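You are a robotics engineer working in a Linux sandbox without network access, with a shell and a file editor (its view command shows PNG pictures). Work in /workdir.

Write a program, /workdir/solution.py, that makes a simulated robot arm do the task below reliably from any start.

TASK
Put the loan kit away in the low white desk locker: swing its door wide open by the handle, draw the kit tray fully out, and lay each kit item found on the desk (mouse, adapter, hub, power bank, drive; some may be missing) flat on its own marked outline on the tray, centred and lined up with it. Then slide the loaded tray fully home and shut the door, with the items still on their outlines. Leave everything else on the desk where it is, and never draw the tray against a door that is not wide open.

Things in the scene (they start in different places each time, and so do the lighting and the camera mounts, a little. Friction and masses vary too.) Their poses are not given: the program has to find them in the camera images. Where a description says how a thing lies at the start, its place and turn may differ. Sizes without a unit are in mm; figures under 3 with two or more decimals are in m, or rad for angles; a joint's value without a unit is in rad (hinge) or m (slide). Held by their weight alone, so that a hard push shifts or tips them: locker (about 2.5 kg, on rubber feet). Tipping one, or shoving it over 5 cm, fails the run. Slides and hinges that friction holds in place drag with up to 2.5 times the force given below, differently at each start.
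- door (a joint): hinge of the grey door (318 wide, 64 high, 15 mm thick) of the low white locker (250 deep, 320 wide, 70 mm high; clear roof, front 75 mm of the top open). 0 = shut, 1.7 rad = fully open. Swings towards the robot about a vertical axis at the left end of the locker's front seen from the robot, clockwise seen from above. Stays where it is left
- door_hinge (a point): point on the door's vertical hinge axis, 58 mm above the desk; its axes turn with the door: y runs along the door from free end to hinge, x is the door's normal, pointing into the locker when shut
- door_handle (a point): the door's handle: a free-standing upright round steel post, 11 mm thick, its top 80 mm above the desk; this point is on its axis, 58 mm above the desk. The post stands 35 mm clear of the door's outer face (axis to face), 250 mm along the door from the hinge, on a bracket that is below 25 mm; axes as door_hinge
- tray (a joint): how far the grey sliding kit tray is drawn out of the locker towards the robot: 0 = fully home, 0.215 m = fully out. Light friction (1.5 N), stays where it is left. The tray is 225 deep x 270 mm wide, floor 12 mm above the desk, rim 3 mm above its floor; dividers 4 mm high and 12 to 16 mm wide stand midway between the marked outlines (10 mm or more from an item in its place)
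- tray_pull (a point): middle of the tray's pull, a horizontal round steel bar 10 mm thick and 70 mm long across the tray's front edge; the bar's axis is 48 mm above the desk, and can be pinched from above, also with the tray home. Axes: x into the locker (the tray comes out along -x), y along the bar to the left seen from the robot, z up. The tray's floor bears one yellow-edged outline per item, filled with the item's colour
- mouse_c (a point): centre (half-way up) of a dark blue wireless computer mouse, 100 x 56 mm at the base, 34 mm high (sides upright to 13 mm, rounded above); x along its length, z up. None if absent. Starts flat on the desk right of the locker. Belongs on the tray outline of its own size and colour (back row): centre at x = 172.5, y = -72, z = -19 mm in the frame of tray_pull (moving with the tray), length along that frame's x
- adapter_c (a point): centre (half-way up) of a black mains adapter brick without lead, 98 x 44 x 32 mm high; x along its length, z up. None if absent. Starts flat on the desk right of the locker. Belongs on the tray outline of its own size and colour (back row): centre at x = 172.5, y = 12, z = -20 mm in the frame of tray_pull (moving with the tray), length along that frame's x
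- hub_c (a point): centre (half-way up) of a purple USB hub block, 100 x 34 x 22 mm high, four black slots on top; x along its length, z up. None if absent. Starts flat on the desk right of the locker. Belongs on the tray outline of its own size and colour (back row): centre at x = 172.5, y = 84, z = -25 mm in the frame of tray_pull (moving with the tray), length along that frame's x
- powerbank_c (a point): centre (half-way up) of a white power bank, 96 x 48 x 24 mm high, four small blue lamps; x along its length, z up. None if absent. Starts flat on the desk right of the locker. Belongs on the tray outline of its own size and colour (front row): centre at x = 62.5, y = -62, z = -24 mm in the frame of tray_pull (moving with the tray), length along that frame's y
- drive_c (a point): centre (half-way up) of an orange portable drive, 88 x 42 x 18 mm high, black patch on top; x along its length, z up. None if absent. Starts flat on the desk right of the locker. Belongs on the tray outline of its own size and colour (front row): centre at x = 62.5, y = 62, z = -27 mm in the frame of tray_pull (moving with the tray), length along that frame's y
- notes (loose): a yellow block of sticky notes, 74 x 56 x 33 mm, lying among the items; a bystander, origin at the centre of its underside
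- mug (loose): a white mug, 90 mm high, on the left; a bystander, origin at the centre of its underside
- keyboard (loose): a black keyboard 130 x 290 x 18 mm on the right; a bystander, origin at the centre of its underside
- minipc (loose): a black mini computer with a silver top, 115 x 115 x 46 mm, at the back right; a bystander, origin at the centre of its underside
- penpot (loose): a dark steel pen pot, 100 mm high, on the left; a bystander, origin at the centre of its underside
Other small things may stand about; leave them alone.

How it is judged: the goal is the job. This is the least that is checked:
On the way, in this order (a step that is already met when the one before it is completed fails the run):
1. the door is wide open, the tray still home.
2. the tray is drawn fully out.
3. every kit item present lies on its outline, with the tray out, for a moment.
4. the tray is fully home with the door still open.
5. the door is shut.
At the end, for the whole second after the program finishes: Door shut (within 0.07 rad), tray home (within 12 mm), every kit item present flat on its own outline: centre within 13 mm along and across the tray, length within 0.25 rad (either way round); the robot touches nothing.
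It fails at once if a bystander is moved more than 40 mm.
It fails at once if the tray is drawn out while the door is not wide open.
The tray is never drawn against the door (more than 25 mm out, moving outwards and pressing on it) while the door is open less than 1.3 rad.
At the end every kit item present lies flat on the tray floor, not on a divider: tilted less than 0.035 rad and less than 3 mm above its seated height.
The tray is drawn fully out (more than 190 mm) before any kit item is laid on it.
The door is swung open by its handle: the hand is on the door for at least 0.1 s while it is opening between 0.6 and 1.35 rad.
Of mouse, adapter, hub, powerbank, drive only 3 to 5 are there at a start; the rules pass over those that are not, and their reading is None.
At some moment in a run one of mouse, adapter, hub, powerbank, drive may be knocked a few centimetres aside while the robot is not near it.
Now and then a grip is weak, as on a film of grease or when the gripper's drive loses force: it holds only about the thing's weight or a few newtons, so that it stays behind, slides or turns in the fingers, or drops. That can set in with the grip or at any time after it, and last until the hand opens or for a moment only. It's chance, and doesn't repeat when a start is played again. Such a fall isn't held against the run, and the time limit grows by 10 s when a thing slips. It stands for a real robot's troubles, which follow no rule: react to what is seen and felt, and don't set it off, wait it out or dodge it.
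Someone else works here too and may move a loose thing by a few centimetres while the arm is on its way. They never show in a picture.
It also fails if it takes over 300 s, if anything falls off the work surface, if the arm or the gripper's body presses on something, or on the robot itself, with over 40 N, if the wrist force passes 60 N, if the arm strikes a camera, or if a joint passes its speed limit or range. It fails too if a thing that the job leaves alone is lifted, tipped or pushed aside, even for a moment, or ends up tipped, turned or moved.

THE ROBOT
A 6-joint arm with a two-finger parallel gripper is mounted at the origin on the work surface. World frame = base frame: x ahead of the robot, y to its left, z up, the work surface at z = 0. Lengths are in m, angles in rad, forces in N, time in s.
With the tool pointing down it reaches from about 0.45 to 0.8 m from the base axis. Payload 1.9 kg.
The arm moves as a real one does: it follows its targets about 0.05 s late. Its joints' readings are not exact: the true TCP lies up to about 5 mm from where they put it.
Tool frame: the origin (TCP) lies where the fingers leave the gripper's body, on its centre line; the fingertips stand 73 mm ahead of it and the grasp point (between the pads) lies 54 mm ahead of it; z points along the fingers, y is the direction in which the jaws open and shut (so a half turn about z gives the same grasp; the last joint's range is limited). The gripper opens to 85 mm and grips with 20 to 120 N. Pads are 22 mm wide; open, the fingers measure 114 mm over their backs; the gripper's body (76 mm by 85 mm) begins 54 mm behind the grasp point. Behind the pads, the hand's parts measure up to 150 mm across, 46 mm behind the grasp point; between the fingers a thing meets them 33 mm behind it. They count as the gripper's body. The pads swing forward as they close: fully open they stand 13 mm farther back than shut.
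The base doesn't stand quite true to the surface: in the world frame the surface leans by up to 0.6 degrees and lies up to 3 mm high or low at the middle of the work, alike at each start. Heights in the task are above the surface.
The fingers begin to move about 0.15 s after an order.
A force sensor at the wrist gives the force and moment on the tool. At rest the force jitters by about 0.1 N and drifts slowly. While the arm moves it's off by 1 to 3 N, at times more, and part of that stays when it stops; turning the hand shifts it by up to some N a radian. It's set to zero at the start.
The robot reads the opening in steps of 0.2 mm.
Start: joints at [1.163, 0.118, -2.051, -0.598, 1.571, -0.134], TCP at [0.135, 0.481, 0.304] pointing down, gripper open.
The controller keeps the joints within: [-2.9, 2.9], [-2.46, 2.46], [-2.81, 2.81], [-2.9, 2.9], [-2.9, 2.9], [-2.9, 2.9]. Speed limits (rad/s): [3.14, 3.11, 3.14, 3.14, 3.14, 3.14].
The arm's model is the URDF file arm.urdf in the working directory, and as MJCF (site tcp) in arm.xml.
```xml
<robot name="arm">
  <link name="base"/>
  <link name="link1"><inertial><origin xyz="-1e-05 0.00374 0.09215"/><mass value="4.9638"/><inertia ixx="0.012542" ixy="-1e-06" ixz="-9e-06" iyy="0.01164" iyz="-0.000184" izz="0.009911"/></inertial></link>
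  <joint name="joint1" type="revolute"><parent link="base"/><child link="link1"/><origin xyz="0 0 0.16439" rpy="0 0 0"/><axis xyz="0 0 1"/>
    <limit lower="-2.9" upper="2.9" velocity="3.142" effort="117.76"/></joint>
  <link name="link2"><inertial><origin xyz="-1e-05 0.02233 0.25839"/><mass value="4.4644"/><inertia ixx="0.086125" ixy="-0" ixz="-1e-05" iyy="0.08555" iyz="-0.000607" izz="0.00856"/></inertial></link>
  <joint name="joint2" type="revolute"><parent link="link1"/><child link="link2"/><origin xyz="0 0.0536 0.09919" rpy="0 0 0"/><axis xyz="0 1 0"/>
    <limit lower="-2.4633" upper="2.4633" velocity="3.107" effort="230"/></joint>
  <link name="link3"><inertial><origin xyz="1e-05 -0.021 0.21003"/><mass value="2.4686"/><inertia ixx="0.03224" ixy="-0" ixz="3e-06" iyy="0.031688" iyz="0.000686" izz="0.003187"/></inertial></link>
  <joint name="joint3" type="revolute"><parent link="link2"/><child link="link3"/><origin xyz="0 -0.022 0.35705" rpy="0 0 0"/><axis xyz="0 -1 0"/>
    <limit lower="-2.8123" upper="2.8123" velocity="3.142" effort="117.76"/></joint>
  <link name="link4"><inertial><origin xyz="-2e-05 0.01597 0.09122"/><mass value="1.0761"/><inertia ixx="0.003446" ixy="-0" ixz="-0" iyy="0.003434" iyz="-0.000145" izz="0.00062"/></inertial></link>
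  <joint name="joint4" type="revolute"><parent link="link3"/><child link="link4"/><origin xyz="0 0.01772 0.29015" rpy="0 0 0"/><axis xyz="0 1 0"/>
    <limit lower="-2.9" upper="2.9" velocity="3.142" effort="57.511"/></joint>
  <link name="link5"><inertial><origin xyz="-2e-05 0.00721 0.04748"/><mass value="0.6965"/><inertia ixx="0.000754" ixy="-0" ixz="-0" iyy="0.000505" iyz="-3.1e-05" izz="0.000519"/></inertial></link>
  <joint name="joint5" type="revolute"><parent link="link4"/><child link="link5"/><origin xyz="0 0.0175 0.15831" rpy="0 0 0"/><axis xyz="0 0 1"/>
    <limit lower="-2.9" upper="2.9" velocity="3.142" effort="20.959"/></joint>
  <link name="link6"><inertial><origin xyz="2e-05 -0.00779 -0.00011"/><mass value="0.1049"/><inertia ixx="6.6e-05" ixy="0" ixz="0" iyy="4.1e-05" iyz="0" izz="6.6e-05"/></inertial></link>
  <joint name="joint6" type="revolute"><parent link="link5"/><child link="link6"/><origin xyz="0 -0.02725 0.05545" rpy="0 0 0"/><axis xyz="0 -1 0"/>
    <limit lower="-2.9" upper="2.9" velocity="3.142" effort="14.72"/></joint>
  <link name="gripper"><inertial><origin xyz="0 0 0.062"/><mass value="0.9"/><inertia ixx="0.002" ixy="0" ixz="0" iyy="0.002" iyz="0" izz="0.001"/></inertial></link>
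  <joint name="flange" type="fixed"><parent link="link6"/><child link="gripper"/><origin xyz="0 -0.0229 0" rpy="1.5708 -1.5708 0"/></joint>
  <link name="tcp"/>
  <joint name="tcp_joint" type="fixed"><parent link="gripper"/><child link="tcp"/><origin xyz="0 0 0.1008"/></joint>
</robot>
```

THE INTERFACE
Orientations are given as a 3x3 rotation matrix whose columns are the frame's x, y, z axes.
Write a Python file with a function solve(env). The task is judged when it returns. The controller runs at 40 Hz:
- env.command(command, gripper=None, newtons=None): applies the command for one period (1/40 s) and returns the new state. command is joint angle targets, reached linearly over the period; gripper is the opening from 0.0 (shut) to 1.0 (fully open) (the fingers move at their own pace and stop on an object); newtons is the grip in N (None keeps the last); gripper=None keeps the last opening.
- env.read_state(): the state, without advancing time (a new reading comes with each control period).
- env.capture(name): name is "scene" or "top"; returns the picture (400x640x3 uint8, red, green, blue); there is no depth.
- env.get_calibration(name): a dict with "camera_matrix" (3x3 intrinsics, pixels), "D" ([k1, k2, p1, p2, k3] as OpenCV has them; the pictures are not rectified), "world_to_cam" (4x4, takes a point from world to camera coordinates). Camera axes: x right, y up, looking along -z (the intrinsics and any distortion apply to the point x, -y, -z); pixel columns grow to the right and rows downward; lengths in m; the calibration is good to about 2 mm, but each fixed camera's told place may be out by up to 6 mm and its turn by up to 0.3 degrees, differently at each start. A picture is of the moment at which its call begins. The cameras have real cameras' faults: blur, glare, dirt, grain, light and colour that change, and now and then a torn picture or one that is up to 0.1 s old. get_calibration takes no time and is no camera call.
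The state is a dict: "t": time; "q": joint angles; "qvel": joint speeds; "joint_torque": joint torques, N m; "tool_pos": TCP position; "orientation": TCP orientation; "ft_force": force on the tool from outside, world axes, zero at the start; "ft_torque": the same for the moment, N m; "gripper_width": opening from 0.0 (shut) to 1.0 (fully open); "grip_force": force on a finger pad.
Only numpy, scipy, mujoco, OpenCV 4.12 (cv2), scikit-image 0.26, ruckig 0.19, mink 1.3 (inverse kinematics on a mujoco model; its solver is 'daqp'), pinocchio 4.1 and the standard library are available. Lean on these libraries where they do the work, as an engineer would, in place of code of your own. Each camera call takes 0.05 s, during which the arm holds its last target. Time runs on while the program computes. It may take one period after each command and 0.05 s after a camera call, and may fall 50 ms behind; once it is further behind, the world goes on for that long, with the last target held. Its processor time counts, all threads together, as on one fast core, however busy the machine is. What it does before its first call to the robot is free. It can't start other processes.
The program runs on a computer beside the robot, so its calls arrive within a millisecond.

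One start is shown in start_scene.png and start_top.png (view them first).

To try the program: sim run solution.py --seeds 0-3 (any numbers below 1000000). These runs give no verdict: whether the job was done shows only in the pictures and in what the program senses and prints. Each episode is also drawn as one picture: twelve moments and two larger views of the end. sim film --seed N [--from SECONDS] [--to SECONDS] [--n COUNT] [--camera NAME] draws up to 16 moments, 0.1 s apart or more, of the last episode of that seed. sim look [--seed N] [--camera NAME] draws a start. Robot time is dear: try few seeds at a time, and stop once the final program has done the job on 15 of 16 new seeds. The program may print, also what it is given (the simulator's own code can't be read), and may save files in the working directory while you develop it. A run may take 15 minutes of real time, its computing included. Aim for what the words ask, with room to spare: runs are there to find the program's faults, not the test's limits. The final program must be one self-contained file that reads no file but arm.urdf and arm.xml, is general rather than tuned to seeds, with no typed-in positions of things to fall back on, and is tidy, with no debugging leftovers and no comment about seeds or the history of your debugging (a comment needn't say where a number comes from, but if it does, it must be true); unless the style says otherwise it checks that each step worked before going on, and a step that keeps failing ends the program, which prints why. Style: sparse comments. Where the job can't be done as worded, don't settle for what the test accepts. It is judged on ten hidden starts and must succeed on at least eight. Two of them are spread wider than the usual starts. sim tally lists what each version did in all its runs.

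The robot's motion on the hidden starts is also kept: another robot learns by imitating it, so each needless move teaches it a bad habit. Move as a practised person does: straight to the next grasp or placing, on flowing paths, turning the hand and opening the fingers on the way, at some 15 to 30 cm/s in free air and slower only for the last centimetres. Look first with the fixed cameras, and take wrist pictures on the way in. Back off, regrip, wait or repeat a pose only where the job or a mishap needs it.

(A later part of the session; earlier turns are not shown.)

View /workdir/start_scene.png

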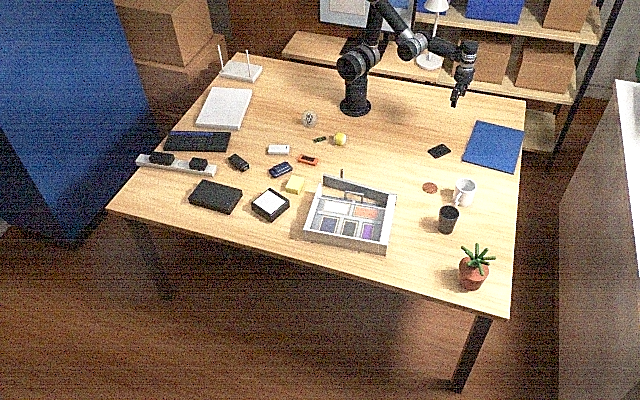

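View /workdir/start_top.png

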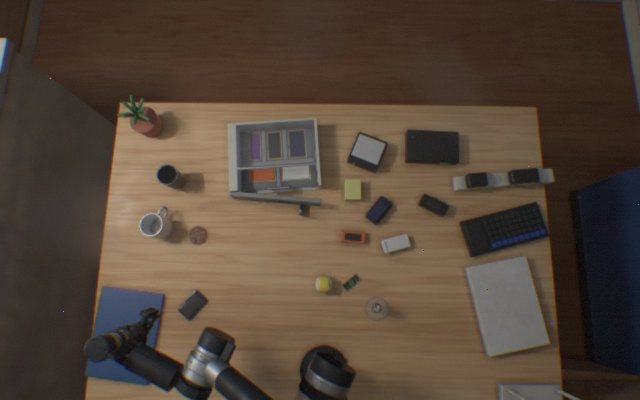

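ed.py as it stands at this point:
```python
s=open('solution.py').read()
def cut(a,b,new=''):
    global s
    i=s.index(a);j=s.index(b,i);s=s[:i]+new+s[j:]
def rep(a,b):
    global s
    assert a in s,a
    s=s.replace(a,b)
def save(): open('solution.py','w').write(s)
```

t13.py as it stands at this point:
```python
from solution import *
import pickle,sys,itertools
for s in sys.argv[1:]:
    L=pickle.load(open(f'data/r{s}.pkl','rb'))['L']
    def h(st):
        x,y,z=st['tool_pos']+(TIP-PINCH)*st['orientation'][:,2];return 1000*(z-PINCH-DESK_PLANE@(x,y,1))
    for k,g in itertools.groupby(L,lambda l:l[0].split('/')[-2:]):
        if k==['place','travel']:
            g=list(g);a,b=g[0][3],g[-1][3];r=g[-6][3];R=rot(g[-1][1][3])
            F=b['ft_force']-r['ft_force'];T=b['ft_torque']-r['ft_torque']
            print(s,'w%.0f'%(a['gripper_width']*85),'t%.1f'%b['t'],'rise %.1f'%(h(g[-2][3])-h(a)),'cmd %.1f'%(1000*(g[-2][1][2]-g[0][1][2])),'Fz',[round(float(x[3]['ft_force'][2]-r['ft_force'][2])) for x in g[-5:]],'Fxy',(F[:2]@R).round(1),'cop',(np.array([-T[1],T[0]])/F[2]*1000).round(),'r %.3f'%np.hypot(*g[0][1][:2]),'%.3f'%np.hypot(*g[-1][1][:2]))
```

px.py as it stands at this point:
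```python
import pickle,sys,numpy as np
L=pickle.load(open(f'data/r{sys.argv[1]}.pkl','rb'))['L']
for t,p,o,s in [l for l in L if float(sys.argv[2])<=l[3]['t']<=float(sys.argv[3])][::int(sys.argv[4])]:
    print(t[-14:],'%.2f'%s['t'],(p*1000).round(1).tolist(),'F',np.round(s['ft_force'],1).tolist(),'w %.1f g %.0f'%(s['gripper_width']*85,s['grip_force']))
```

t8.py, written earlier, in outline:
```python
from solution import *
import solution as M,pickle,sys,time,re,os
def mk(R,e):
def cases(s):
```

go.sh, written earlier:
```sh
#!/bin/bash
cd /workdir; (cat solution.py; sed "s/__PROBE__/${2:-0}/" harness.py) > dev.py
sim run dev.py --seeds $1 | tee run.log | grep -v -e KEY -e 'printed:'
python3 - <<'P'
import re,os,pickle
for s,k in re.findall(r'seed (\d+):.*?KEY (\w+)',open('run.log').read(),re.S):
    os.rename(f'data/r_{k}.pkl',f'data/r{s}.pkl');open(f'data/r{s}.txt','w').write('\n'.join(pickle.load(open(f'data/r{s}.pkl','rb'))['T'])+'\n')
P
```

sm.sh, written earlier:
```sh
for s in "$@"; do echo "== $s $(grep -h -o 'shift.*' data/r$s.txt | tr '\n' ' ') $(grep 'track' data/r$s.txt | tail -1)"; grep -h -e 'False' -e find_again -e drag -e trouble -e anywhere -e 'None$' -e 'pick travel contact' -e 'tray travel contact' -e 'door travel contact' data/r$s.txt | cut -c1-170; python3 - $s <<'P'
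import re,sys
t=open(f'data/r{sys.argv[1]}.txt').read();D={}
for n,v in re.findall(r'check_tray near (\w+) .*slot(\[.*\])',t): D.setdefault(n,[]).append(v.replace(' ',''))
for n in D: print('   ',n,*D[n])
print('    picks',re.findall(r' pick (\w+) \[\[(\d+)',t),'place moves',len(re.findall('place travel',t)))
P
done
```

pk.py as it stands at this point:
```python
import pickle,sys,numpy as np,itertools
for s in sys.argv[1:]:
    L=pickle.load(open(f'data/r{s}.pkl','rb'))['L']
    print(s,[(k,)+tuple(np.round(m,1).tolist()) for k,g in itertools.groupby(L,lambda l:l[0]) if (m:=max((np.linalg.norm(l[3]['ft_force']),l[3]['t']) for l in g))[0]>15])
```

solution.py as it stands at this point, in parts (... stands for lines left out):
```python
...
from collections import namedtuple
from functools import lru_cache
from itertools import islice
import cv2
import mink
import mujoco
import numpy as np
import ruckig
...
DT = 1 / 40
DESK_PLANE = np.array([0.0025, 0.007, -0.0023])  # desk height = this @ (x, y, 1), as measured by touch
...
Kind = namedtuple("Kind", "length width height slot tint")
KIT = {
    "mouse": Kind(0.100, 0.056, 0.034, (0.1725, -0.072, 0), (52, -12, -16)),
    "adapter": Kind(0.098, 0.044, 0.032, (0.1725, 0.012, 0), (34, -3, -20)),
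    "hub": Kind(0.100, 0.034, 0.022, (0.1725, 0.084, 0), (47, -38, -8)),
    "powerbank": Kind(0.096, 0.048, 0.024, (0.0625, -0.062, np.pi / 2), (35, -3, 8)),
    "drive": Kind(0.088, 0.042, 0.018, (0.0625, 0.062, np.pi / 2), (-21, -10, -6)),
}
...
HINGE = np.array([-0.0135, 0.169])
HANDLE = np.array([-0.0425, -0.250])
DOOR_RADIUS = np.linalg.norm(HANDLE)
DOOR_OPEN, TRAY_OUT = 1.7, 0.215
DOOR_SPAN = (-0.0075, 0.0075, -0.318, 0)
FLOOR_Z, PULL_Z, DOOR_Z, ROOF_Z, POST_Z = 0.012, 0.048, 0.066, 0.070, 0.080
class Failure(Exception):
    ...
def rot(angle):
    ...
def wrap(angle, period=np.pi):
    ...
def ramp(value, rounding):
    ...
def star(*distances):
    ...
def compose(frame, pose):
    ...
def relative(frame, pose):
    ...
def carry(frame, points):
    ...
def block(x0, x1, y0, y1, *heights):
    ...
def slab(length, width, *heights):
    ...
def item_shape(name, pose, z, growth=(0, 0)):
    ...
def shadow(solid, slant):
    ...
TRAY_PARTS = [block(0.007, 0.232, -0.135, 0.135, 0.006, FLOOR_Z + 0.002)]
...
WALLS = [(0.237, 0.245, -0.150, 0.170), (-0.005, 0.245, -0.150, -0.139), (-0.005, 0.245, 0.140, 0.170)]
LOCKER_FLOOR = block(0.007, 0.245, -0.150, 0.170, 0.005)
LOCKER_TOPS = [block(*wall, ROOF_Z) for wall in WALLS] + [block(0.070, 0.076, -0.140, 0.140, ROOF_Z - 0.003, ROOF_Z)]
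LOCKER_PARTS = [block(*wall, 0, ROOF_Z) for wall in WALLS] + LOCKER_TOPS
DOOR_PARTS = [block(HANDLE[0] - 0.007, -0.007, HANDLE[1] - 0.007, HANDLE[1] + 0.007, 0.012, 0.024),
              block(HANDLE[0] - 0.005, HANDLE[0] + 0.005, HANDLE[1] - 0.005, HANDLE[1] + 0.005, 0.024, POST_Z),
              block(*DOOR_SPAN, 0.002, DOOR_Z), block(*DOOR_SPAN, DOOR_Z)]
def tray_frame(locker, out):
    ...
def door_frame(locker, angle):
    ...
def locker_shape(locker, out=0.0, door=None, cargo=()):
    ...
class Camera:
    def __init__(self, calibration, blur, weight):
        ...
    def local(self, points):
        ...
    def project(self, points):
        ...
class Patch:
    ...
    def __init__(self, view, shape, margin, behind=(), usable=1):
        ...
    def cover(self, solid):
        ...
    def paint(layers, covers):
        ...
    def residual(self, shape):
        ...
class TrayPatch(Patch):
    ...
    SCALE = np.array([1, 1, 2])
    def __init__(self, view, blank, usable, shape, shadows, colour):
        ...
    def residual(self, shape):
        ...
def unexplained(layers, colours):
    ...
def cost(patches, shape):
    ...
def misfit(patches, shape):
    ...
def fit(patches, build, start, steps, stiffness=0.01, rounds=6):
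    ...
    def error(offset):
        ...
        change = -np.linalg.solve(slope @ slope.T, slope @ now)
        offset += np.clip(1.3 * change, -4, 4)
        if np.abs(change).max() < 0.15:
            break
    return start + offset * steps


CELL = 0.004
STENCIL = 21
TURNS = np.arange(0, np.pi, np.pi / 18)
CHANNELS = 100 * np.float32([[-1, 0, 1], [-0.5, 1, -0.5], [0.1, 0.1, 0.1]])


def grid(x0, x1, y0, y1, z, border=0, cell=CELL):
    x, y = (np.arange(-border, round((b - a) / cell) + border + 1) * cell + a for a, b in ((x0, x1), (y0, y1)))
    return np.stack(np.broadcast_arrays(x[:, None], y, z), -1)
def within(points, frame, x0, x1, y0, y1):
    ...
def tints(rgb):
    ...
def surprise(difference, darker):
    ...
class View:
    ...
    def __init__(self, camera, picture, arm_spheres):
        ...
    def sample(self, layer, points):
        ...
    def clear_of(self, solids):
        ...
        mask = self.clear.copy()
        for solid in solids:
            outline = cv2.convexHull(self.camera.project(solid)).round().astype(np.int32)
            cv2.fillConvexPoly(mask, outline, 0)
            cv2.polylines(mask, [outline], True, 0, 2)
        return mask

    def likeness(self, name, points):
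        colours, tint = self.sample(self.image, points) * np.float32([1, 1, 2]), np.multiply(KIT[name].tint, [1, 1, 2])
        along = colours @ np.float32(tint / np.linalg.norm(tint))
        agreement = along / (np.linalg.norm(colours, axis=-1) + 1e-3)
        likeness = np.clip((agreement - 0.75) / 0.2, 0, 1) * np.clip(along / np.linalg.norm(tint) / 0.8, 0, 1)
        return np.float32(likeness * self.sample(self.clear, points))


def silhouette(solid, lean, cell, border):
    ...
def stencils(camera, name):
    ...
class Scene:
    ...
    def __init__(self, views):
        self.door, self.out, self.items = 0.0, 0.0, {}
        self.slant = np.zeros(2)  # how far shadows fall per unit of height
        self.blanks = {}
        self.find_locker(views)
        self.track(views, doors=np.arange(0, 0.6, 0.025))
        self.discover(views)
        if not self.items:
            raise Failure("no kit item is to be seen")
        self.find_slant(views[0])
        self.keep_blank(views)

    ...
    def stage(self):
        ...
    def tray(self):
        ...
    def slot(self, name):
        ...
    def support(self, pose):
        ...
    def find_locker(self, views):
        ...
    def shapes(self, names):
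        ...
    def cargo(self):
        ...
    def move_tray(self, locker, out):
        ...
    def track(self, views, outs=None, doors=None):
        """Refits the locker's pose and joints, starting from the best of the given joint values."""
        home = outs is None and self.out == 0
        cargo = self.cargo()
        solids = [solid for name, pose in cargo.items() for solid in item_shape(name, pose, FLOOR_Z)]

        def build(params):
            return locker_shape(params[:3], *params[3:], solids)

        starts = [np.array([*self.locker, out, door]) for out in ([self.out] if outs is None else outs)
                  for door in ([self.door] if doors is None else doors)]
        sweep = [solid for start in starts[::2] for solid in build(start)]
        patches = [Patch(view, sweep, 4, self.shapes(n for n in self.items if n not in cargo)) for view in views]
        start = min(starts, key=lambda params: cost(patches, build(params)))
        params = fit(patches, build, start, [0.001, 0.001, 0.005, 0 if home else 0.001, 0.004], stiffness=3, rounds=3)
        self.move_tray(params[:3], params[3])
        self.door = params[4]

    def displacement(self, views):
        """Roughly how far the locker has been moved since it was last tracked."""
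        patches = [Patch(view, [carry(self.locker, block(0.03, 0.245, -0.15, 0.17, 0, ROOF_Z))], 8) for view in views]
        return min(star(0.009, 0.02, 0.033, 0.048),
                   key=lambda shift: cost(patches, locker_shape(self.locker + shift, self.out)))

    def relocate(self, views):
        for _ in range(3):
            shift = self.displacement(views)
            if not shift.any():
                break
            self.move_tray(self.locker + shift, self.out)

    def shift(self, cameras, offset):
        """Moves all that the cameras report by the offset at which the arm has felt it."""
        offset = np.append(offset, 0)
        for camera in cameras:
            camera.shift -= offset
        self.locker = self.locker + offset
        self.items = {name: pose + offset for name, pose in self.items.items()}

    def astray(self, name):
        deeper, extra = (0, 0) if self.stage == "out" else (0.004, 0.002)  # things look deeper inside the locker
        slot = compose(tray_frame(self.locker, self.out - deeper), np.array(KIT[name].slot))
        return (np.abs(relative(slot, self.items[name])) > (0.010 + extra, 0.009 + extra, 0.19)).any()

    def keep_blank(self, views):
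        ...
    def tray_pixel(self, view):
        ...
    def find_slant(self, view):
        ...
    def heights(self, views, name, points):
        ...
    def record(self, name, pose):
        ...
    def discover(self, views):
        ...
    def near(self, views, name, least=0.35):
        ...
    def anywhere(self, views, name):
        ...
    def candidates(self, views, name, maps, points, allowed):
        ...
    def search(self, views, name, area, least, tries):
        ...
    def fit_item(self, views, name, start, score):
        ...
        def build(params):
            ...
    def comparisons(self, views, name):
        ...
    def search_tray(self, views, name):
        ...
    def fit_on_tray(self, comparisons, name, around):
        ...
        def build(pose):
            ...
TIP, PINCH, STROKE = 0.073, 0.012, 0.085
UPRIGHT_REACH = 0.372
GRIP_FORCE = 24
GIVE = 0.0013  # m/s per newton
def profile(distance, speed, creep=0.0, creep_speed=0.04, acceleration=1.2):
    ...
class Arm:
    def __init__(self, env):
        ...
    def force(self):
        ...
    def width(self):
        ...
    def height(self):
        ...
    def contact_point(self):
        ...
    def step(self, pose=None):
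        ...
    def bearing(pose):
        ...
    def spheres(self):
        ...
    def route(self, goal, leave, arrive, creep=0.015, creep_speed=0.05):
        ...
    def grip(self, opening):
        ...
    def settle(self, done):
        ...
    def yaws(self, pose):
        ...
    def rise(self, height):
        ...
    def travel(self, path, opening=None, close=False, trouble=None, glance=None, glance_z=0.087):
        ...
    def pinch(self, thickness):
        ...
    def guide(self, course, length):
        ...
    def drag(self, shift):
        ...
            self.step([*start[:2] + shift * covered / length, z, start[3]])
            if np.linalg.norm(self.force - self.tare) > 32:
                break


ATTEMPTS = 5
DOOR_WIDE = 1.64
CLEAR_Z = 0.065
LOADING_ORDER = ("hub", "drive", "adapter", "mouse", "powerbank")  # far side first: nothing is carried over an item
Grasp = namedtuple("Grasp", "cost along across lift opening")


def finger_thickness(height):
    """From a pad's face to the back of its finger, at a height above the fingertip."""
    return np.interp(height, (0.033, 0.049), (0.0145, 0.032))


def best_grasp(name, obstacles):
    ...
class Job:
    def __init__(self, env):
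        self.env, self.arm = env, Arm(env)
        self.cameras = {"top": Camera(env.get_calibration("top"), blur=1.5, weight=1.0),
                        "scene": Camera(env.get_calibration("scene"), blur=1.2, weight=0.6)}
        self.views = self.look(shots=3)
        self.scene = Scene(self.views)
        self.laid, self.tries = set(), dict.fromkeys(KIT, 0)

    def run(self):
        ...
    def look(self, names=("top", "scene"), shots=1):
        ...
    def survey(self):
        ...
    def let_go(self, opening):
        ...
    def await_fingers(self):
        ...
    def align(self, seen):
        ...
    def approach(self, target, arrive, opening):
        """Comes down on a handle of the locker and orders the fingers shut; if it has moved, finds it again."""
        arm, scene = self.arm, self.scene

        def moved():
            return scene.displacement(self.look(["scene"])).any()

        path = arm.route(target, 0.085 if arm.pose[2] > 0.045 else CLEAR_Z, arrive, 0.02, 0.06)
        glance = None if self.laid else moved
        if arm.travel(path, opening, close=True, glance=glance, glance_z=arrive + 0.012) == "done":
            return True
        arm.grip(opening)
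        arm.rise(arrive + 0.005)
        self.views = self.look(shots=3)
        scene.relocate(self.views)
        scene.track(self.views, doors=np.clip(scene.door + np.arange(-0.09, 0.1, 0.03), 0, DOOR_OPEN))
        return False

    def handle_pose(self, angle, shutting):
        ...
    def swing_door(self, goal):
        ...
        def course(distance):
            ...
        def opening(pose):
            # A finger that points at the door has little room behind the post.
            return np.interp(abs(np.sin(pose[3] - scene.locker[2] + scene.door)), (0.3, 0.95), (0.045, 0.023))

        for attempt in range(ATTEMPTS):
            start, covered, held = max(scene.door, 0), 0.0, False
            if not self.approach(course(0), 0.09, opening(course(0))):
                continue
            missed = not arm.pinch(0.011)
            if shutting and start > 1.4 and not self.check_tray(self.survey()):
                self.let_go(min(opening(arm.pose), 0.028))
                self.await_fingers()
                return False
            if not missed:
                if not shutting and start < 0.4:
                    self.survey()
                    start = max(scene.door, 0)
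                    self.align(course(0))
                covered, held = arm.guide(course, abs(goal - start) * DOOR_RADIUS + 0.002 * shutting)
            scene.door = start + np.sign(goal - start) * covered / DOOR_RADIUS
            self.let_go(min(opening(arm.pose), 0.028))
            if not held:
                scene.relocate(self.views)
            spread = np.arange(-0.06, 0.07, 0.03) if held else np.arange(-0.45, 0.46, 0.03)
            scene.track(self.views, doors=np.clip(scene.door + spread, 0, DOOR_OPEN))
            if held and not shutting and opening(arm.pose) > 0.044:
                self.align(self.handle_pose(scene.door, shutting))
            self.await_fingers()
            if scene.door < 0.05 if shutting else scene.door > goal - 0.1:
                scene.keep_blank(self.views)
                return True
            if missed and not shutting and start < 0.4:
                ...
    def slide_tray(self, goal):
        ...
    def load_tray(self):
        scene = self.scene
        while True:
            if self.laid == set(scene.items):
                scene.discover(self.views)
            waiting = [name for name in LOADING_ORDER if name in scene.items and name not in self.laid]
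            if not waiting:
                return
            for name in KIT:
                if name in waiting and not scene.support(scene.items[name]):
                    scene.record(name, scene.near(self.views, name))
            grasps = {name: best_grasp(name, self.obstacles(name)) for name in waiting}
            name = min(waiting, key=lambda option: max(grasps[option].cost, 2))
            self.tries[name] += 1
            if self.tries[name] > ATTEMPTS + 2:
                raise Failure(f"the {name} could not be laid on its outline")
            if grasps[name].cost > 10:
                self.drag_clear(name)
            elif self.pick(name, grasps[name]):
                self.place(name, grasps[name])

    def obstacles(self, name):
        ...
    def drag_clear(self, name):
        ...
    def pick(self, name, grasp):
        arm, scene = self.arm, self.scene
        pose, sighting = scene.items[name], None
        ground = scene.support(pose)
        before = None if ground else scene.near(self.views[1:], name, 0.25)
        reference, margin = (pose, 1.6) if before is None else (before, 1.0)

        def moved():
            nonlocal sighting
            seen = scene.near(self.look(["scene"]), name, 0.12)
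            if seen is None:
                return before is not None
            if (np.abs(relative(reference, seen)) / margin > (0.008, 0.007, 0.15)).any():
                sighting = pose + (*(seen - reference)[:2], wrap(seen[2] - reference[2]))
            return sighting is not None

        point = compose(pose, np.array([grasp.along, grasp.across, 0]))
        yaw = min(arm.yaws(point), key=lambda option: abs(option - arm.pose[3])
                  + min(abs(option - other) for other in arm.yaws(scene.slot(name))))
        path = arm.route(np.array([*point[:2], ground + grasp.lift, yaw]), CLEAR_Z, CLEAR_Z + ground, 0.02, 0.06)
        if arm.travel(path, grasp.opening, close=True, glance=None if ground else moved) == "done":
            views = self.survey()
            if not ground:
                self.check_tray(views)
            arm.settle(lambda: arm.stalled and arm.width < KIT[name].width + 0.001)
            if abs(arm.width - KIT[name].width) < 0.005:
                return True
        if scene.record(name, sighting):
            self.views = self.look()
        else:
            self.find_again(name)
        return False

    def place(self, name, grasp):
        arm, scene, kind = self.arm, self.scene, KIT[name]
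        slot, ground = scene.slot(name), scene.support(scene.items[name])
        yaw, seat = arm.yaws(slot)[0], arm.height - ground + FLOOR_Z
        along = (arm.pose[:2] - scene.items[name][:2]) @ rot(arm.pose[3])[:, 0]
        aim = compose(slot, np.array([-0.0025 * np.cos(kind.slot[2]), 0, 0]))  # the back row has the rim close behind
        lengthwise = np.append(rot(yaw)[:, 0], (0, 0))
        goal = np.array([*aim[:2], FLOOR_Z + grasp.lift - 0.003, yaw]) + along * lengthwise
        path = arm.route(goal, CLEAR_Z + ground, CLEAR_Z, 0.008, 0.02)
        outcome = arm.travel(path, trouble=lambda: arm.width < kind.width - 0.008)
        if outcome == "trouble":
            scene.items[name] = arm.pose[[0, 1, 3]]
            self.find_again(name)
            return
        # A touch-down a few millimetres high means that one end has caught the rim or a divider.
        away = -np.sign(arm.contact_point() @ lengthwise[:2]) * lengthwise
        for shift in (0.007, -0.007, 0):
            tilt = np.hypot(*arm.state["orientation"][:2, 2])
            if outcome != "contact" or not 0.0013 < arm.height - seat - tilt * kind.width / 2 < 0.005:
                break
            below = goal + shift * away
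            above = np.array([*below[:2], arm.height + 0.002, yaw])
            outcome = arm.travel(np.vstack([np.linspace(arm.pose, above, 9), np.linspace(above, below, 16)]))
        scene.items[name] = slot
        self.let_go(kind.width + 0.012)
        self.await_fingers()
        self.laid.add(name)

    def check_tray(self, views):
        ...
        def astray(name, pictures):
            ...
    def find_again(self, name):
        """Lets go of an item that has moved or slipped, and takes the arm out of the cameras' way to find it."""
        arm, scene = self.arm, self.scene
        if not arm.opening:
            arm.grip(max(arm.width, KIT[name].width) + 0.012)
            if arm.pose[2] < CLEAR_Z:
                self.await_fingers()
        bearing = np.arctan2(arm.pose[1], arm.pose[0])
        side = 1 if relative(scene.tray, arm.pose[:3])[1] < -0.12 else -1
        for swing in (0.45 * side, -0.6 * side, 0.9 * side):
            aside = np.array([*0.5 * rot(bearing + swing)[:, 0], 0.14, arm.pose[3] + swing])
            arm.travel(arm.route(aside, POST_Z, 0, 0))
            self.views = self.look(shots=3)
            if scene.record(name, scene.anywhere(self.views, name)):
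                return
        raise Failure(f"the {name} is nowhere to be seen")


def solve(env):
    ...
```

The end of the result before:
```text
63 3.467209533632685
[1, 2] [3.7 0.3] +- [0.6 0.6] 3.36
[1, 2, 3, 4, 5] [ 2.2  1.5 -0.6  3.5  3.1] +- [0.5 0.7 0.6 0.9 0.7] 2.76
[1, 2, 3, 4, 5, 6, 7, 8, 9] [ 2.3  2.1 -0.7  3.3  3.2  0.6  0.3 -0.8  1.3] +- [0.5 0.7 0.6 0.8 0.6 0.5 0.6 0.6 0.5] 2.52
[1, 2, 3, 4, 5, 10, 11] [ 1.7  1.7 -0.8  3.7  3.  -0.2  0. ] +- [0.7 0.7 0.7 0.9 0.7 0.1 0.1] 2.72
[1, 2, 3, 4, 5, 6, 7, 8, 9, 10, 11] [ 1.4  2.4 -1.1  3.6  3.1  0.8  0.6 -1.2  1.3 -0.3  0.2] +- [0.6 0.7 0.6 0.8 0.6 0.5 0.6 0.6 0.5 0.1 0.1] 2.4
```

```bash
cd /workdir && export OPENBLAS_NUM_THREADS=1; cat > e.py <<'E'
from ed import *
rep("else (0.004, 0.002)  #","else (0.005, 0.002)  #")
rep('''        # A touch-down a few millimetres high means that one end has caught the rim or a divider.
''','''        # A touch-down a few millimetres high means that one end has caught the rim or a divider, if it has one near.
''')
rep('''        for shift in (0.007, -0.007, 0):
''','''        outer_end = np.sign(kind.slot[1]) * away[:2] @ rot(scene.tray[2])[:, 1] < -0.5
        for shift in () if outer_end else (0.006, -0.006, 0):
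''')
cut("        before = None if ground","        yaw = min(arm.yaws(point)",'''        before = None if ground else scene.near(self.views[1:], name, 0.25)
        trusted = before is not None and mismatch(pose, before) < 1.6
        reference, margin = (before, 1.0) if trusted else (pose, 1.6)

        def moved():
            nonlocal sighting
            views = self.look(["scene"])
            seen = scene.near(views, name, 0.12)
            if seen is None:
                return trusted
            change = mismatch(reference, seen)
            if change > 2.6 or (change > margin and scene.near(views, name, 0.36) is not None):
                sighting = pose + (*(seen - reference)[:2], wrap(seen[2] - reference[2]))
            return sighting is not None

        centre = pose if ground else pose + FIT_OFFSET
        point = compose(centre, np.array([grasp.along, grasp.across, 0]))
''')
rep('''< 0.005:
                return True
''','''< 0.005:
                scene.items[name] = centre
                return True
''')
rep('''CLEAR_Z = 0.065
''','''CLEAR_Z = 0.065
FIT_OFFSET = np.array([0.0022, 0.0016, 0])  # the mean error of an item's fitted place on the desk
''')
rep('''def finger_thickness''','''def mismatch(expected, seen):
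    """How far an item is from where it was expected, as a multiple of what a grasp and placing can absorb."""
    return np.abs(relative(expected, seen) / (0.008, 0.007, 0.15)).max()


def finger_thickness''')
save()
E
python3 e.py; ./go.sh 108-111; bash sm.sh 108 109 110 111; python3 pk.py 108 109 110 111; python3 t13.py 108 109 110 111 | cut -c1-30 | paste -s
```

```text
seed 108: ran (53.48 s, 2.92 s of it while the program computed)
  peaks (forces smoothed over 0.04 s; joint_speed as a share of its limit): {'wrist_N': 31.74, 'joint_speed': 0.74}; upsets: ['mouse was moved 27 mm at 2.9 s']
    Put away: mouse, hub, powerbank, drive
seed 109: ran (53.66 s, 2.68 s of it while the program computed)
  peaks (forces smoothed over 0.04 s; joint_speed as a share of its limit): {'wrist_N': 30.41, 'joint_speed': 0.62}
    Put away: adapter, hub, powerbank, drive
seed 110: ran (8.09 s, 1.82 s of it while the program computed)
  peaks (forces smoothed over 0.04 s; joint_speed as a share of its limit): {'wrist_N': 2.83, 'joint_speed': 0.29}
    Stopped: the door would not open; it stands at 0.03 rad
seed 111: ran (42.3 s, 2.23 s of it while the program computed)
  peaks (forces smoothed over 0.04 s; joint_speed as a share of its limit): {'wrist_N': 17.23, 'joint_speed': 0.62}; upsets: ['adapter knocked at 13.7 s']
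    Put away: adapter, hub, drive
seed 108 drawn, picture: /workdir/pics/film_56_108.png
seed 109 drawn, picture: /workdir/pics/film_56_109.png
seed 110 drawn, picture: /workdir/pics/film_56_110.png
seed 111 drawn, picture: /workdir/pics/film_56_111.png
4 run
== 108 shift [0.1 5.5] shift [3.  0.3]  51.00 /swing_door track [549, 144, 107] out 0.0 door -0.003
21.56 /pick travel trouble [592, -278, 85, -101] dz 78.0 w 66.0
21.66  pick drive [[420, 0, 0, 7, 66]] False w 66.0
21.73  near drive 2 [(0.39, 0.28)] None
22.08 /pick/travel near drive 1 [(0.55, 0.33), (0.44, 0.23)] None
    hub [3,1,10] [2,0,16] [2,1,12] [2,1,5] [9,2,-17] [7,1,-9]
    drive [5,0,203] [5,0,202] [-1,0,12] [-2,1,7] [0,-5,-1] [-1,-4,-6]
    mouse [1,1,-1] [1,1,-2] [7,2,8] [6,1,7]
    powerbank [-3,-2,-2] [-4,-6,-3] [-5,-5,-17]
    picks [('hub', '420'), ('drive', '420'), ('drive', '420'), ('mouse', '300'), ('drive', '420'), ('powerbank', '420')] place moves 5
== 109 shift [1.  7.2] shift [-0.3 -0. ]  51.22 /swing_door track [590, 79, 113] out 0.0 door 0.010
20.82 /pick travel trouble [510, -323, 85, 385] dz 78.0 w 66.0
20.93  pick drive [[420, 0, 0, 7, 66]] False w 66.0
20.93  near drive 2 0 None
21.02 /pick near drive 1 [(0.46, 0.14), (0.39, 0.13)] None
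21.76 /pick/travel near drive 1 [(0.58, 0.28), (0.43, 0.14)] None
22.63 /pick travel contact [523, -329, 10, -653] dz 3.0 w 66.0
24.53 /pick/find_again travel done [497, -55, 140, -203] dz 0.0 w 78.0
24.88 /pick/find_again anywhere drive 2 [(0.77, 0.72)] [510, -338, 402]
24.88 /pick find_again drive [] None w 78.0
24.88  pick drive [[420, 0, 0, 7, 66]] False w 78.0
26.18 /pick/travel near drive 1 [(0.54, 0.33), (0.44, 0.26)] None
30.43 /pick near adapter 1 [(0.47, 0.24), (0.39, 0.14)] None
    hub [0,-1,14] [1,-2,21] [1,-1,1] [1,-1,15] [8,0,-1] [5,0,-17]
    drive [1,0,-9] [2,0,-5] [1,0,-13] [2,-7,1] [2,-6,-9]
    adapter [3,0,3] [2,-1,20] [12,-1,4] [9,-7,-56]
    powerbank [-3,-1,-5] [-4,-8,-2] [-5,-6,-11]
    picks [('hub', '420'), ('drive', '420'), ('drive', '420'), ('drive', '420'), ('adapter', '420'), ('powerbank', '420')] place moves 4
== 110  6.79 /slide_tray/swing_door track [538, 181, 116] out 0.0 door 0.031
3.10 /slide_tray/swing_door travel trouble [482, 98, 101, 69] dz 50.5 w 44.9
3.92 /slide_tray/swing_door travel trouble [483, 98, 100, 67] dz 50.5 w 44.9
4.70 /slide_tray/swing_door travel trouble [483, 97, 100, 64] dz 50.5 w 44.9
5.49 /slide_tray/swing_door travel trouble [484, 96, 100, 62] dz 50.4 w 44.9
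6.28 /slide_tray/swing_door travel trouble [484, 96, 100, 60] dz 50.4 w 44.9
    picks [] place moves 0
== 111 shift [1.  6.6] shift [-2.4 -0.3]  39.87 /swing_door track [574, 79, 144] out 0.0 door -0.008
    hub [3,-2,-14] [3,-3,-14] [4,-3,-14] [9,-3,-6] [7,-3,-5]
    drive [0,0,-14] [0,0,-32] [1,-6,-17] [0,-6,-21]
    adapter [2,0,24] [8,0,-4] [6,-2,-6]
    picks [('hub', '420'), ('drive', '420'), ('adapter', '1220')] place moves 3
108 [('/slide_tray/swing_door/pinch', 15.8, 4.1), ('/slide_tray/swing_door/guide', 17.4, 5.7), ('/place/travel', 16.3, 18.8), ('/place/travel', 16.4, 32.1), ('/slide_tray/guide', 33.8, 44.7), ('/slide_tray', 33.1, 44.7)]
109 [('/slide_tray/swing_door/pinch', 16.1, 4.2), ('/slide_tray/swing_door/guide', 15.2, 5.9), ('/place/travel', 15.6, 18.3), ('/pick/travel', 37.4, 22.6), ('/pick/find_again', 42.7, 22.8), ('/slide_tray/guide', 29.5, 44.9), ('/slide_tray', 28.6, 45.0)]
110 []
111 [('/slide_tray/swing_door/guide', 18.8, 5.6), ('/place/travel', 15.5, 17.9), ('/place/travel', 16.7, 29.4), ('/slide_tray/guide', 21.4, 33.8), ('/slide_tray', 17.8, 33.8), ('/swing_door/guide', 19.3, 39.6), ('/swing_door', 18.2, 39.7)]
108 w33 t18.8 rise 12.1 cmd 9.	108 w45 t27.0 rise 11.5 cmd 9.	108 w55 t32.1 rise 11.5 cmd 9.	108 w41 t36.2 rise -0.4 cmd -3	108 w47 t40.9 rise 11.6 cmd 9.	109 w33 t18.3 rise 11.9 cmd 9.	109 w41 t30.1 rise 12.1 cmd 9.	109 w43 t36.0 rise 12.1 cmd 9.	109 w47 t41.1 rise 11.8 cmd 9.	111 w33 t17.9 rise 12.1 cmd 9.	111 w41 t23.2 rise 11.2 cmd 9.	111 w44 t29.4 rise 12.1 cmd 9.
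```

```bash
cd /workdir && export OPENBLAS_NUM_THREADS=1; cat data/r110.txt | head -8; grep drive data/r108.txt | sed -n 3,12p;  grep drive data/r109.txt | sed -n 3,10p; python3 px.py 109 22.5 23.2 1; cat > t19.py <<'E'
from t8 import *
def corr(a,b,solids):
    m=np.zeros_like(a.clear);h=cv2.convexHull(a.camera.project(np.vstack(solids))).round().astype(np.int32)
    cv2.fillConvexPoly(m,h,1);cv2.polylines(m,[h],True,1,3)
    v,u=np.nonzero(m&a.clear&b.clear)
    if len(u)<20: return 'hidden'
    f=[(w.image-cv2.blur(w.image,(7,7)))*np.float32([1,1,4]) for w in(a,b)]
    A=f[0][v,u].ravel();S=[(i,j) for i in range(-6,7) for j in range(-6,7)]
    c=np.array([(B:=f[1][v+i,u+j].ravel())@A/np.linalg.norm(A)/np.linalg.norm(B) for i,j in S])
    return '%d %.2f %.2f %s'%(len(u),c[len(S)//2],c.max(),S[c.argmax()])
for s in sys.argv[1:]:
    R=pickle.load(open(f'data/r{s}.pkl','rb'));I=R['I'];L=R['L'];T=np.array([l[3]['t'] for l in L]);o=[]
    for k,e in enumerate(I):
        if e['tag'].endswith('/travel'):
            S=Scene.__new__(Scene);S.__dict__.update(e['sc']);p=L[np.searchsorted(T,e['t'])][1]
            n=min(S.items,key=lambda n:np.linalg.norm(S.items[n][:2]-p[:2])) if 'pick' in e['tag'] else 'LOCKER'
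            b=[f for f in I[:k] if f['n']=='scene'][-1];b['shift']=e['shift']
            o.append(f"{e['t']:.1f} {n[:2]} "+corr(mk(R,b),mk(R,e),S.shapes([n]) if n in KIT else [carry(S.locker,q) for q in LOCKER_PARTS]))
    print(s,' | '.join(o).replace(' (0, 0)',''))
E
python3 t19.py 2 3 4 6 8 9 10 11 12 13 $(seq 100 111)
```

```text
0.70  track [538, 181, 116] out 0.0 door 0.021
0.89  discover {'mouse': [536, -231, 265], 'adapter': [539, -45, 549], 'powerbank': [423, -147, 2077], 'drive': [637, -306, 2115]}
3.10 /slide_tray/swing_door travel trouble [482, 98, 101, 69] dz 50.5 w 44.9
3.12 /slide_tray/swing_door travel done [482, 98, 101, 69] dz 0.0 w 44.9
3.64 /slide_tray/swing_door track [538, 181, 116] out 0.0 door 0.028
3.92 /slide_tray/swing_door travel trouble [483, 98, 100, 67] dz 50.5 w 44.9
3.95 /slide_tray/swing_door travel done [483, 98, 100, 67] dz 0.0 w 44.9
4.42 /slide_tray/swing_door track [538, 181, 115] out 0.0 door 0.029
19.10  near drive 2 [(0.75, 0.72)] [592, -292, 3035]
19.10 /pick near drive 1 [(0.64, 0.52)] [589, -294, 2999]
21.40 /pick/travel near drive 1 [(0.58, 0.41), (0.48, 0.27)] [596, -289, 2747]
21.46 /pick/travel near drive 1 [(0.58, 0.41), (0.48, 0.27)] [596, -289, 2747]
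21.66  pick drive [[420, 0, 0, 7, 66]] False w 66.0
21.73  near drive 2 [(0.39, 0.28)] None
21.77 /pick near drive 1 [(0.52, 0.38), (0.45, 0.21)] [591, -293, 2958]
22.02 /pick/travel near drive 1 [(0.55, 0.33), (0.44, 0.23)] [601, -285, 2971]
22.08 /pick/travel near drive 1 [(0.55, 0.33), (0.44, 0.23)] None
23.93  pick drive [[420, 0, 0, 7, 66]] True w 44.9
18.57  near drive 2 [(0.86, 0.82)] [507, -338, 393]
18.57 /pick near drive 1 [(0.78, 0.65)] [511, -336, 426]
20.73 /pick/travel near drive 1 [(0.58, 0.27), (0.41, 0.16)] [525, -328, 2522]
20.93  pick drive [[420, 0, 0, 7, 66]] False w 66.0
20.93  near drive 2 0 None
21.02 /pick near drive 1 [(0.46, 0.14), (0.39, 0.13)] None
21.69 /pick/travel near drive 1 [(0.58, 0.28), (0.43, 0.14)] [524, -325, 2858]
21.76 /pick/travel near drive 1 [(0.58, 0.28), (0.43, 0.14)] None
/pick/travel 22.51 [522.9, -328.6, 13.3, -653.3] F [0.5, -0.5, -0.2] w 66.0 g 0
/pick/travel 22.53 [522.9, -328.6, 11.8, -653.3] F [1.0, -0.8, -0.1] w 66.0 g 0
/pick/travel 22.56 [522.9, -328.6, 10.3, -653.3] F [1.1, -0.5, -0.5] w 66.0 g 0
/pick/travel 22.58 [522.9, -328.6, 9.0, -653.3] F [1.5, -0.2, -0.7] w 66.0 g 0
/pick/travel 22.61 [522.9, -328.6, 7.9, -653.3] F [-9.7, 5.6, 34.1] w 66.0 g 19
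/pick/travel 22.63 [522.9, -328.6, 10.0, -653.3] F [-8.5, 4.8, 36.1] w 66.0 g 19
ick/find_again 22.66 [522.9, -328.6, 10.0, -653.3] F [-2.3, 1.6, 13.7] w 66.0 g 7
ick/find_again 22.68 [522.9, -328.6, 10.0, -653.3] F [-1.9, 0.9, 11.4] w 66.0 g 6
ick/find_again 22.71 [522.9, -328.6, 10.0, -653.3] F [-2.2, 0.5, 11.1] w 66.0 g 5
ick/find_again 22.73 [522.9, -328.6, 10.0, -653.3] F [-2.1, 0.6, 10.9] w 66.0 g 5
ick/find_again 22.76 [522.9, -328.6, 10.0, -653.3] F [-7.5, -3.1, 34.1] w 63.8 g 17
ick/find_again 22.78 [522.9, -328.6, 10.0, -653.3] F [4.1, 12.1, 40.7] w 61.1 g 21
ick/find_again 22.81 [522.9, -328.6, 10.0, -653.3] F [-0.1, -2.1, 2.2] w 63.3 g 1
ick/find_again 22.83 [522.9, -328.6, 10.0, -653.3] F [1.5, 0.8, 0.5] w 66.9 g 0
ick/find_again 22.86 [522.9, -328.6, 10.0, -653.3] F [0.0, -0.4, -0.3] w 70.2 g 0
ick/find_again 22.88 [522.9, -328.6, 10.0, -653.3] F [0.6, 0.4, 0.1] w 73.7 g 0
d_again/travel 22.91 [522.9, -328.6, 10.1, -653.3] F [0.1, -0.2, 0.2] w 76.8 g 0
d_again/travel 22.93 [522.9, -328.6, 10.3, -653.3] F [0.4, 0.3, 0.6] w 77.8 g 0
d_again/travel 22.96 [522.9, -328.6, 10.9, -653.3] F [0.4, 0.0, 0.5] w 78.0 g 0
d_again/travel 22.98 [522.9, -328.6, 12.0, -653.3] F [0.6, 0.1, 0.7] w 78.0 g 0
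d_again/travel 23.01 [522.9, -328.6, 13.9, -653.3] F [0.1, -0.1, -0.6] w 78.0 g 0
d_again/travel 23.03 [522.9, -328.6, 16.5, -653.3] F [0.1, 0.5, -1.4] w 78.0 g 0
d_again/travel 23.06 [522.9, -328.6, 19.9, -653.3] F [0.1, 0.5, -1.8] w 78.0 g 0
d_again/travel 23.08 [522.9, -328.6, 24.0, -653.3] F [0.8, 0.9, -2.4] w 78.0 g 0
d_again/travel 23.11 [522.9, -328.6, 28.9, -653.3] F [0.3, 0.4, -1.9] w 78.0 g 0
d_again/travel 23.13 [522.9, -328.6, 34.4, -653.3] F [0.9, -0.1, -1.9] w 78.0 g 0
d_again/travel 23.16 [522.9, -328.6, 40.3, -653.3] F [1.1, -0.7, -1.2] w 78.0 g 0
d_again/travel 23.18 [522.9, -328.6, 46.5, -653.3] F [-0.2, -0.2, -0.8] w 78.0 g 0
2 14.4 hu 283 0.99 0.99 | 20.9 dr 330 0.94 0.94 | 26.9 mo 379 0.99 0.99 | 33.0 po 351 0.95 0.95
3 13.9 hu 256 0.98 0.98 | 20.4 dr 300 0.99 0.99 | 27.0 mo 400 0.99 0.99 | 31.9 po 431 0.96 0.96
4 14.4 hu 309 0.95 0.95 | 20.9 ad 375 0.96 0.96 | 26.3 mo 398 0.95 0.95 | 38.1 po 358 0.95 0.95
6 14.2 hu 333 0.91 0.91 | 20.4 dr 310 0.98 0.98 | 26.3 po 359 0.83 0.83 | 39.9 ad 438 0.92 0.92
8 13.6 hu 291 0.98 0.98 | 19.6 dr 340 -0.10 0.50 (4, 6) | 20.3 dr 361 0.99 0.99 | 26.5 mo 404 0.98 0.98 | 31.2 po 406 0.95 0.95
9 14.0 hu 350 0.98 0.98 | 20.3 dr 294 0.99 0.99 | 26.6 ad 409 0.98 0.98 | 32.1 mo 392 0.98 0.98 | 37.5 po 365 0.99 0.99
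10 3.5 LO 5874 0.99 0.99 | 9.6 LO 5730 0.98 0.98 | 14.4 dr 345 0.99 0.99 | 15.8 dr 337 0.99 0.99 | 17.1 dr 255 0.97 0.97 | 23.2 mo 359 0.98 0.98 | 28.6 po 356 0.92 0.92
11 13.9 hu 275 0.97 0.97 | 20.9 dr 303 0.99 0.99 | 27.6 ad 367 0.99 0.99 | 33.4 mo 396 0.96 0.96 | 38.1 po 427 0.95 0.95
12 14.5 ad 423 0.99 0.99 | 20.3 mo 451 0.95 0.95 | 25.4 po 373 0.98 0.98
13 3.6 LO 5416 -0.16 0.72 (-5, -5) | 4.8 LO 5300 1.00 1.00 | 11.0 LO 5311 0.98 0.98 | 15.8 hu 282 0.98 0.98 | 21.4 dr 295 0.98 0.98 | 26.8 ad 422 0.98 0.98 | 32.3 po 357 0.98 0.98
100 3.2 LO 5585 0.94 0.94 | 9.2 LO 5437 0.93 0.93 | 14.1 hu 266 0.79 0.79 | 20.6 mo 367 0.92 0.92 | 26.1 po 367 0.90 0.90
101 3.1 LO 5567 0.99 0.99 | 9.2 LO 5487 0.97 0.97 | 14.7 hu 315 0.99 0.99 | 21.3 dr 310 0.97 0.97 | 27.9 ad 361 0.99 0.99 | 33.9 mo 452 0.86 0.86 | 39.2 po 337 0.60 0.67 (0, 1)
102 3.3 LO 5386 0.99 0.99 | 9.2 LO 5363 0.97 0.97 | 14.3 hu 346 0.99 0.99 | 20.3 ad 365 0.96 0.96 | 26.0 mo 409 0.98 0.98
103 3.1 LO 5562 0.24 0.90 (-1, -4) | 4.2 LO 5554 1.00 1.00 | 10.2 LO 5522 0.97 0.97 | 14.8 hu 317 0.99 0.99 | 21.3 dr 315 0.98 0.98 | 28.0 po 349 0.95 0.95
104 3.0 LO 5400 0.99 0.99 | 9.1 LO 5331 0.97 0.97 | 14.1 hu 352 0.99 0.99 | 20.9 dr 294 0.99 0.99 | 27.2 ad 460 0.98 0.98 | 33.0 po 352 0.99 0.99
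105 3.2 LO 5644 0.99 0.99 | 9.3 LO 5623 0.97 0.97 | 14.2 dr 318 0.99 0.99 | 14.9 dr 296 0.99 0.99 | 15.4 dr 315 1.00 1.00 | 21.8 ad 356 0.97 0.97 | 27.6 mo 457 0.93 0.93 | 32.4 po 423 0.88 0.88
106 3.2 LO 5437 0.98 0.98 | 9.2 LO 5350 0.94 0.94 | 14.2 hu 297 0.99 0.99 | 20.8 dr 292 0.98 0.98 | 27.0 ad 329 0.97 0.97 | 32.6 mo 396 0.98 0.98 | 37.3 po 397 0.96 0.96
107 3.3 LO 5485 0.99 0.99 | 9.4 LO 5340 0.96 0.96 | 14.0 dr 294 0.95 0.95 | 19.7 ad 352 0.96 0.96 | 25.4 mo 453 0.97 0.97 | 31.0 po 353 0.94 0.94
108 3.1 LO 5383 0.99 0.99 | 9.5 LO 5343 0.96 0.96 | 14.5 hu 256 0.98 0.98 | 21.4 dr 345 0.99 0.99 | 22.0 dr 351 0.99 0.99 | 28.8 mo 414 0.98 0.98 | 37.9 po 374 0.97 0.97
109 3.3 LO 5424 0.97 0.97 | 9.6 LO 5311 0.94 0.94 | 14.3 hu 268 0.97 0.97 | 20.7 dr 295 0.97 0.97 | 21.7 dr 322 0.99 0.99 | 26.1 dr 301 0.97 0.97 | 32.4 ad 394 0.98 0.98 | 37.8 po 357 0.89 0.89
110 2.9 LO 5554 0.99 0.99 | 3.8 LO 5544 1.00 1.00 | 4.5 LO 5544 1.00 1.00 | 5.3 LO 5560 1.00 1.00 | 6.1 LO 5598 1.00 1.00
111 3.3 LO 5367 0.99 0.99 | 9.3 LO 5275 0.98 0.98 | 14.1 hu 300 0.97 0.97 | 19.8 dr 320 0.89 0.89 | 25.6 ad 343 0.98 0.98
```

```bash
cd /workdir && export OPENBLAS_NUM_THREADS=1; cp solution.py v11.py; cat > e.py <<'E'
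from ed import *
rep('''    def likeness(self''','''    def motion(self, earlier, solids):
        """The shift (x, y, 0) over the desk of the solids since an earlier view, or None if they are lost."""
        mask = earlier.clear - earlier.clear_of(solids)
        if mask.sum() < 40:
            return np.zeros(3)
        u, v, width, height = cv2.boundingRect(mask)

        def detail(view, border):
            size = (width + 2 * border + 6, height + 2 * border + 6)
            window = np.float32([[1, 0, border + 3 - u], [0, 1, border + 3 - v]])
            crop, clear = (cv2.warpAffine(layer, window, size) for layer in (view.image, view.clear))
            return ((crop - cv2.blur(crop, (7, 7))) * np.float32([1, 1, 4]) * clear[..., None] + 0.1)[3:-3, 3:-3]

        scores = cv2.matchTemplate(detail(self, 22), detail(earlier, 0), cv2.TM_CCORR_NORMED,
                                   mask=mask[v:v + height, u:u + width])
        _, score, _, peak = cv2.minMaxLoc(scores)
        if scores[22, 22] > 0.8 * score:
            return np.zeros(3)
        here, *beside = self.camera.project(np.vstack(solids).mean(0) + 0.02 * np.eye(3, k=-1))
        shift = np.linalg.solve(np.transpose(beside - here) / 0.02, np.subtract(peak, 22))
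        return np.append(shift, 0) if score > 0.55 else None

    def likeness(self''')
cut("    def displacement","    def shift(",'''    def relocate(self, views):
        """Follows the locker if someone has moved it since it was last seen, and returns whether they have."""
        walls = [carry(self.locker, part) for part in LOCKER_TOPS]
        shifts = [view.motion(self.last_views.get(view.camera, view), walls) for view in views]
        if any(shift is None or np.linalg.norm(shift) < NOTICEABLE for shift in shifts):
            return False
        self.move_tray(self.locker + np.mean(shifts, 0), self.out)
        self.last_views = {}
        return True

''')
rep('''        home = outs is None and self.out == 0
''','''        self.relocate(views)
        self.last_views = {view.camera: view for view in views}
        home = outs is None and self.out == 0
''')
rep("self.blanks = {}","self.blanks, self.last_views = {}, {}")
rep("CELL = 0.004\n","CELL = 0.004\nNOTICEABLE = 0.008\n")
rep('scene.displacement(self.look(["scene"])).any()','scene.relocate(self.look(["scene"]))')
rep('''            if not held:
                scene.relocate(self.views)
''','')
rep('''        scene.relocate(self.views)
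''','')
cut("def mismatch","def finger_th")
cut("        pose, sighting = scene.items[name], None","        point = compose(centre",'''        pose, shift = scene.items[name], np.zeros(3)
        ground = scene.support(pose)

        def moved():
            nonlocal shift
            shift = self.look(["scene"])[0].motion(self.sighted[name], scene.shapes([name]))
            return shift is None or np.linalg.norm(shift) > NOTICEABLE

        centre = pose if ground else pose + FIT_OFFSET
''')
rep('''        if arm.travel(path, grasp.opening, close=True, glance=None if ground else moved) == "done":
''','''        outcome = arm.travel(path, grasp.opening, close=True, glance=None if ground else moved)
        if outcome == "done":
''')
cut("        if scene.record(name, sighting):","    def place",'''        elif outcome == "contact":
            arm.grip(grasp.opening)
        elif shift is not None:
            self.views = self.look()
            scene.items[name], self.sighted[name] = pose + shift, self.views[1]
            return False
        self.find_again(name)
        return False

''')
rep('''                if name in waiting and not scene.support(scene.items[name]):
                    scene.record(name, scene.near(self.views, name))
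''','''                stale = name in waiting and self.sighted[name] is not self.views[1]
                if stale and not scene.support(scene.items[name]) and scene.record(name, scene.near(self.views, name)):
                    self.sighted[name] = self.views[1]
''')
rep('''dict.fromkeys(KIT, 0)
''','''dict.fromkeys(KIT, 0)
        self.sighted = dict.fromkeys(KIT, self.views[1])  # the side view in which each item was last found
''')
rep('''scene.anywhere(self.views, name)):
                return
''','''scene.anywhere(self.views, name)):
                self.sighted[name] = self.views[1]
                return
''')
save()
E
python3 e.py; cat > t20.py <<'E'
from t8 import *
n0=0;tt=[]
for s in sys.argv[1:]:
    R=pickle.load(open(f'data/r{s}.pkl','rb'));I=R['I'];first=[e for e in I if e['sc']][0]
    for e in I[:6]: e['sc']=first['sc'];e['shift']=[f for f in I if f['sc'] and f['n']==e['n']][0]['shift']
    for cam in('scene','top'):
        E=[e for e in I if e['n']==cam];V=[mk(R,e) for e in E]
        for k in range(1,len(E)):
            e=E[k];S=Scene.__new__(Scene);S.__dict__.update(e['sc']);V[k-1].camera=V[k].camera
            W={'LOCKER':[carry(S.locker,q) for q in LOCKER_TOPS]}
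            if e['tag'].endswith('pick/travel'): W.update({n:S.shapes([n]) for n in S.items if not S.support(S.items[n])})
            for n,w in W.items():
                t=time.process_time();r=V[k].motion(V[k-1],w);tt.append(time.process_time()-t);n0+=1
                if r is None or r.any(): print(s,cam,'%.1f'%e['t'],e['tag'],n,r if r is None else (r*1000).round())
print(n0,np.percentile(tt,[10,50,90]))
E
python3 t20.py 2 3 4 6 8 9 10 11 12 13 $(seq 100 111)
```

```text
2 scene 14.4 /pick/travel mouse [16. -8.  0.]
4 scene 20.9 /pick/travel mouse None
6 scene 53.5 /swing_door LOCKER [-5. -2.  0.]
8 scene 13.6 /pick/travel mouse [ 9. 14.  0.]
8 scene 19.6 /pick/travel drive [ 7. 75.  0.]
9 scene 14.0 /pick/travel drive None
10 scene 14.4 /pick/travel powerbank None
10 scene 45.6 /pick LOCKER [-9. -3.  0.]
10 scene 48.1 /place/find_again LOCKER [9. 3. 0.]
11 scene 27.6 /pick/travel powerbank [54. 15.  0.]
13 scene 3.6 /slide_tray/swing_door/travel LOCKER [-19. -28.   0.]
13 top 3.8 /slide_tray/swing_door LOCKER [-19. -28.   0.]
100 top 4.3 /slide_tray/swing_door LOCKER [-0. -4.  0.]
102 scene 14.3 /pick/travel mouse [-23.   9.   0.]
103 scene 3.1 /slide_tray/swing_door/travel LOCKER [  1. -16.   0.]
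103 top 3.3 /slide_tray/swing_door LOCKER [ -0. -17.   0.]
104 scene 37.6 /place LOCKER [-10.  -3.   0.]
104 scene 39.2 /slide_tray LOCKER [10.  3.  0.]
107 scene 25.4 /pick/travel powerbank None
107 top 4.4 /slide_tray/swing_door LOCKER [-0. -4.  0.]
111 scene 14.1 /pick/travel adapter None
1327 [0.00340028 0.00684271 0.00777247]
```

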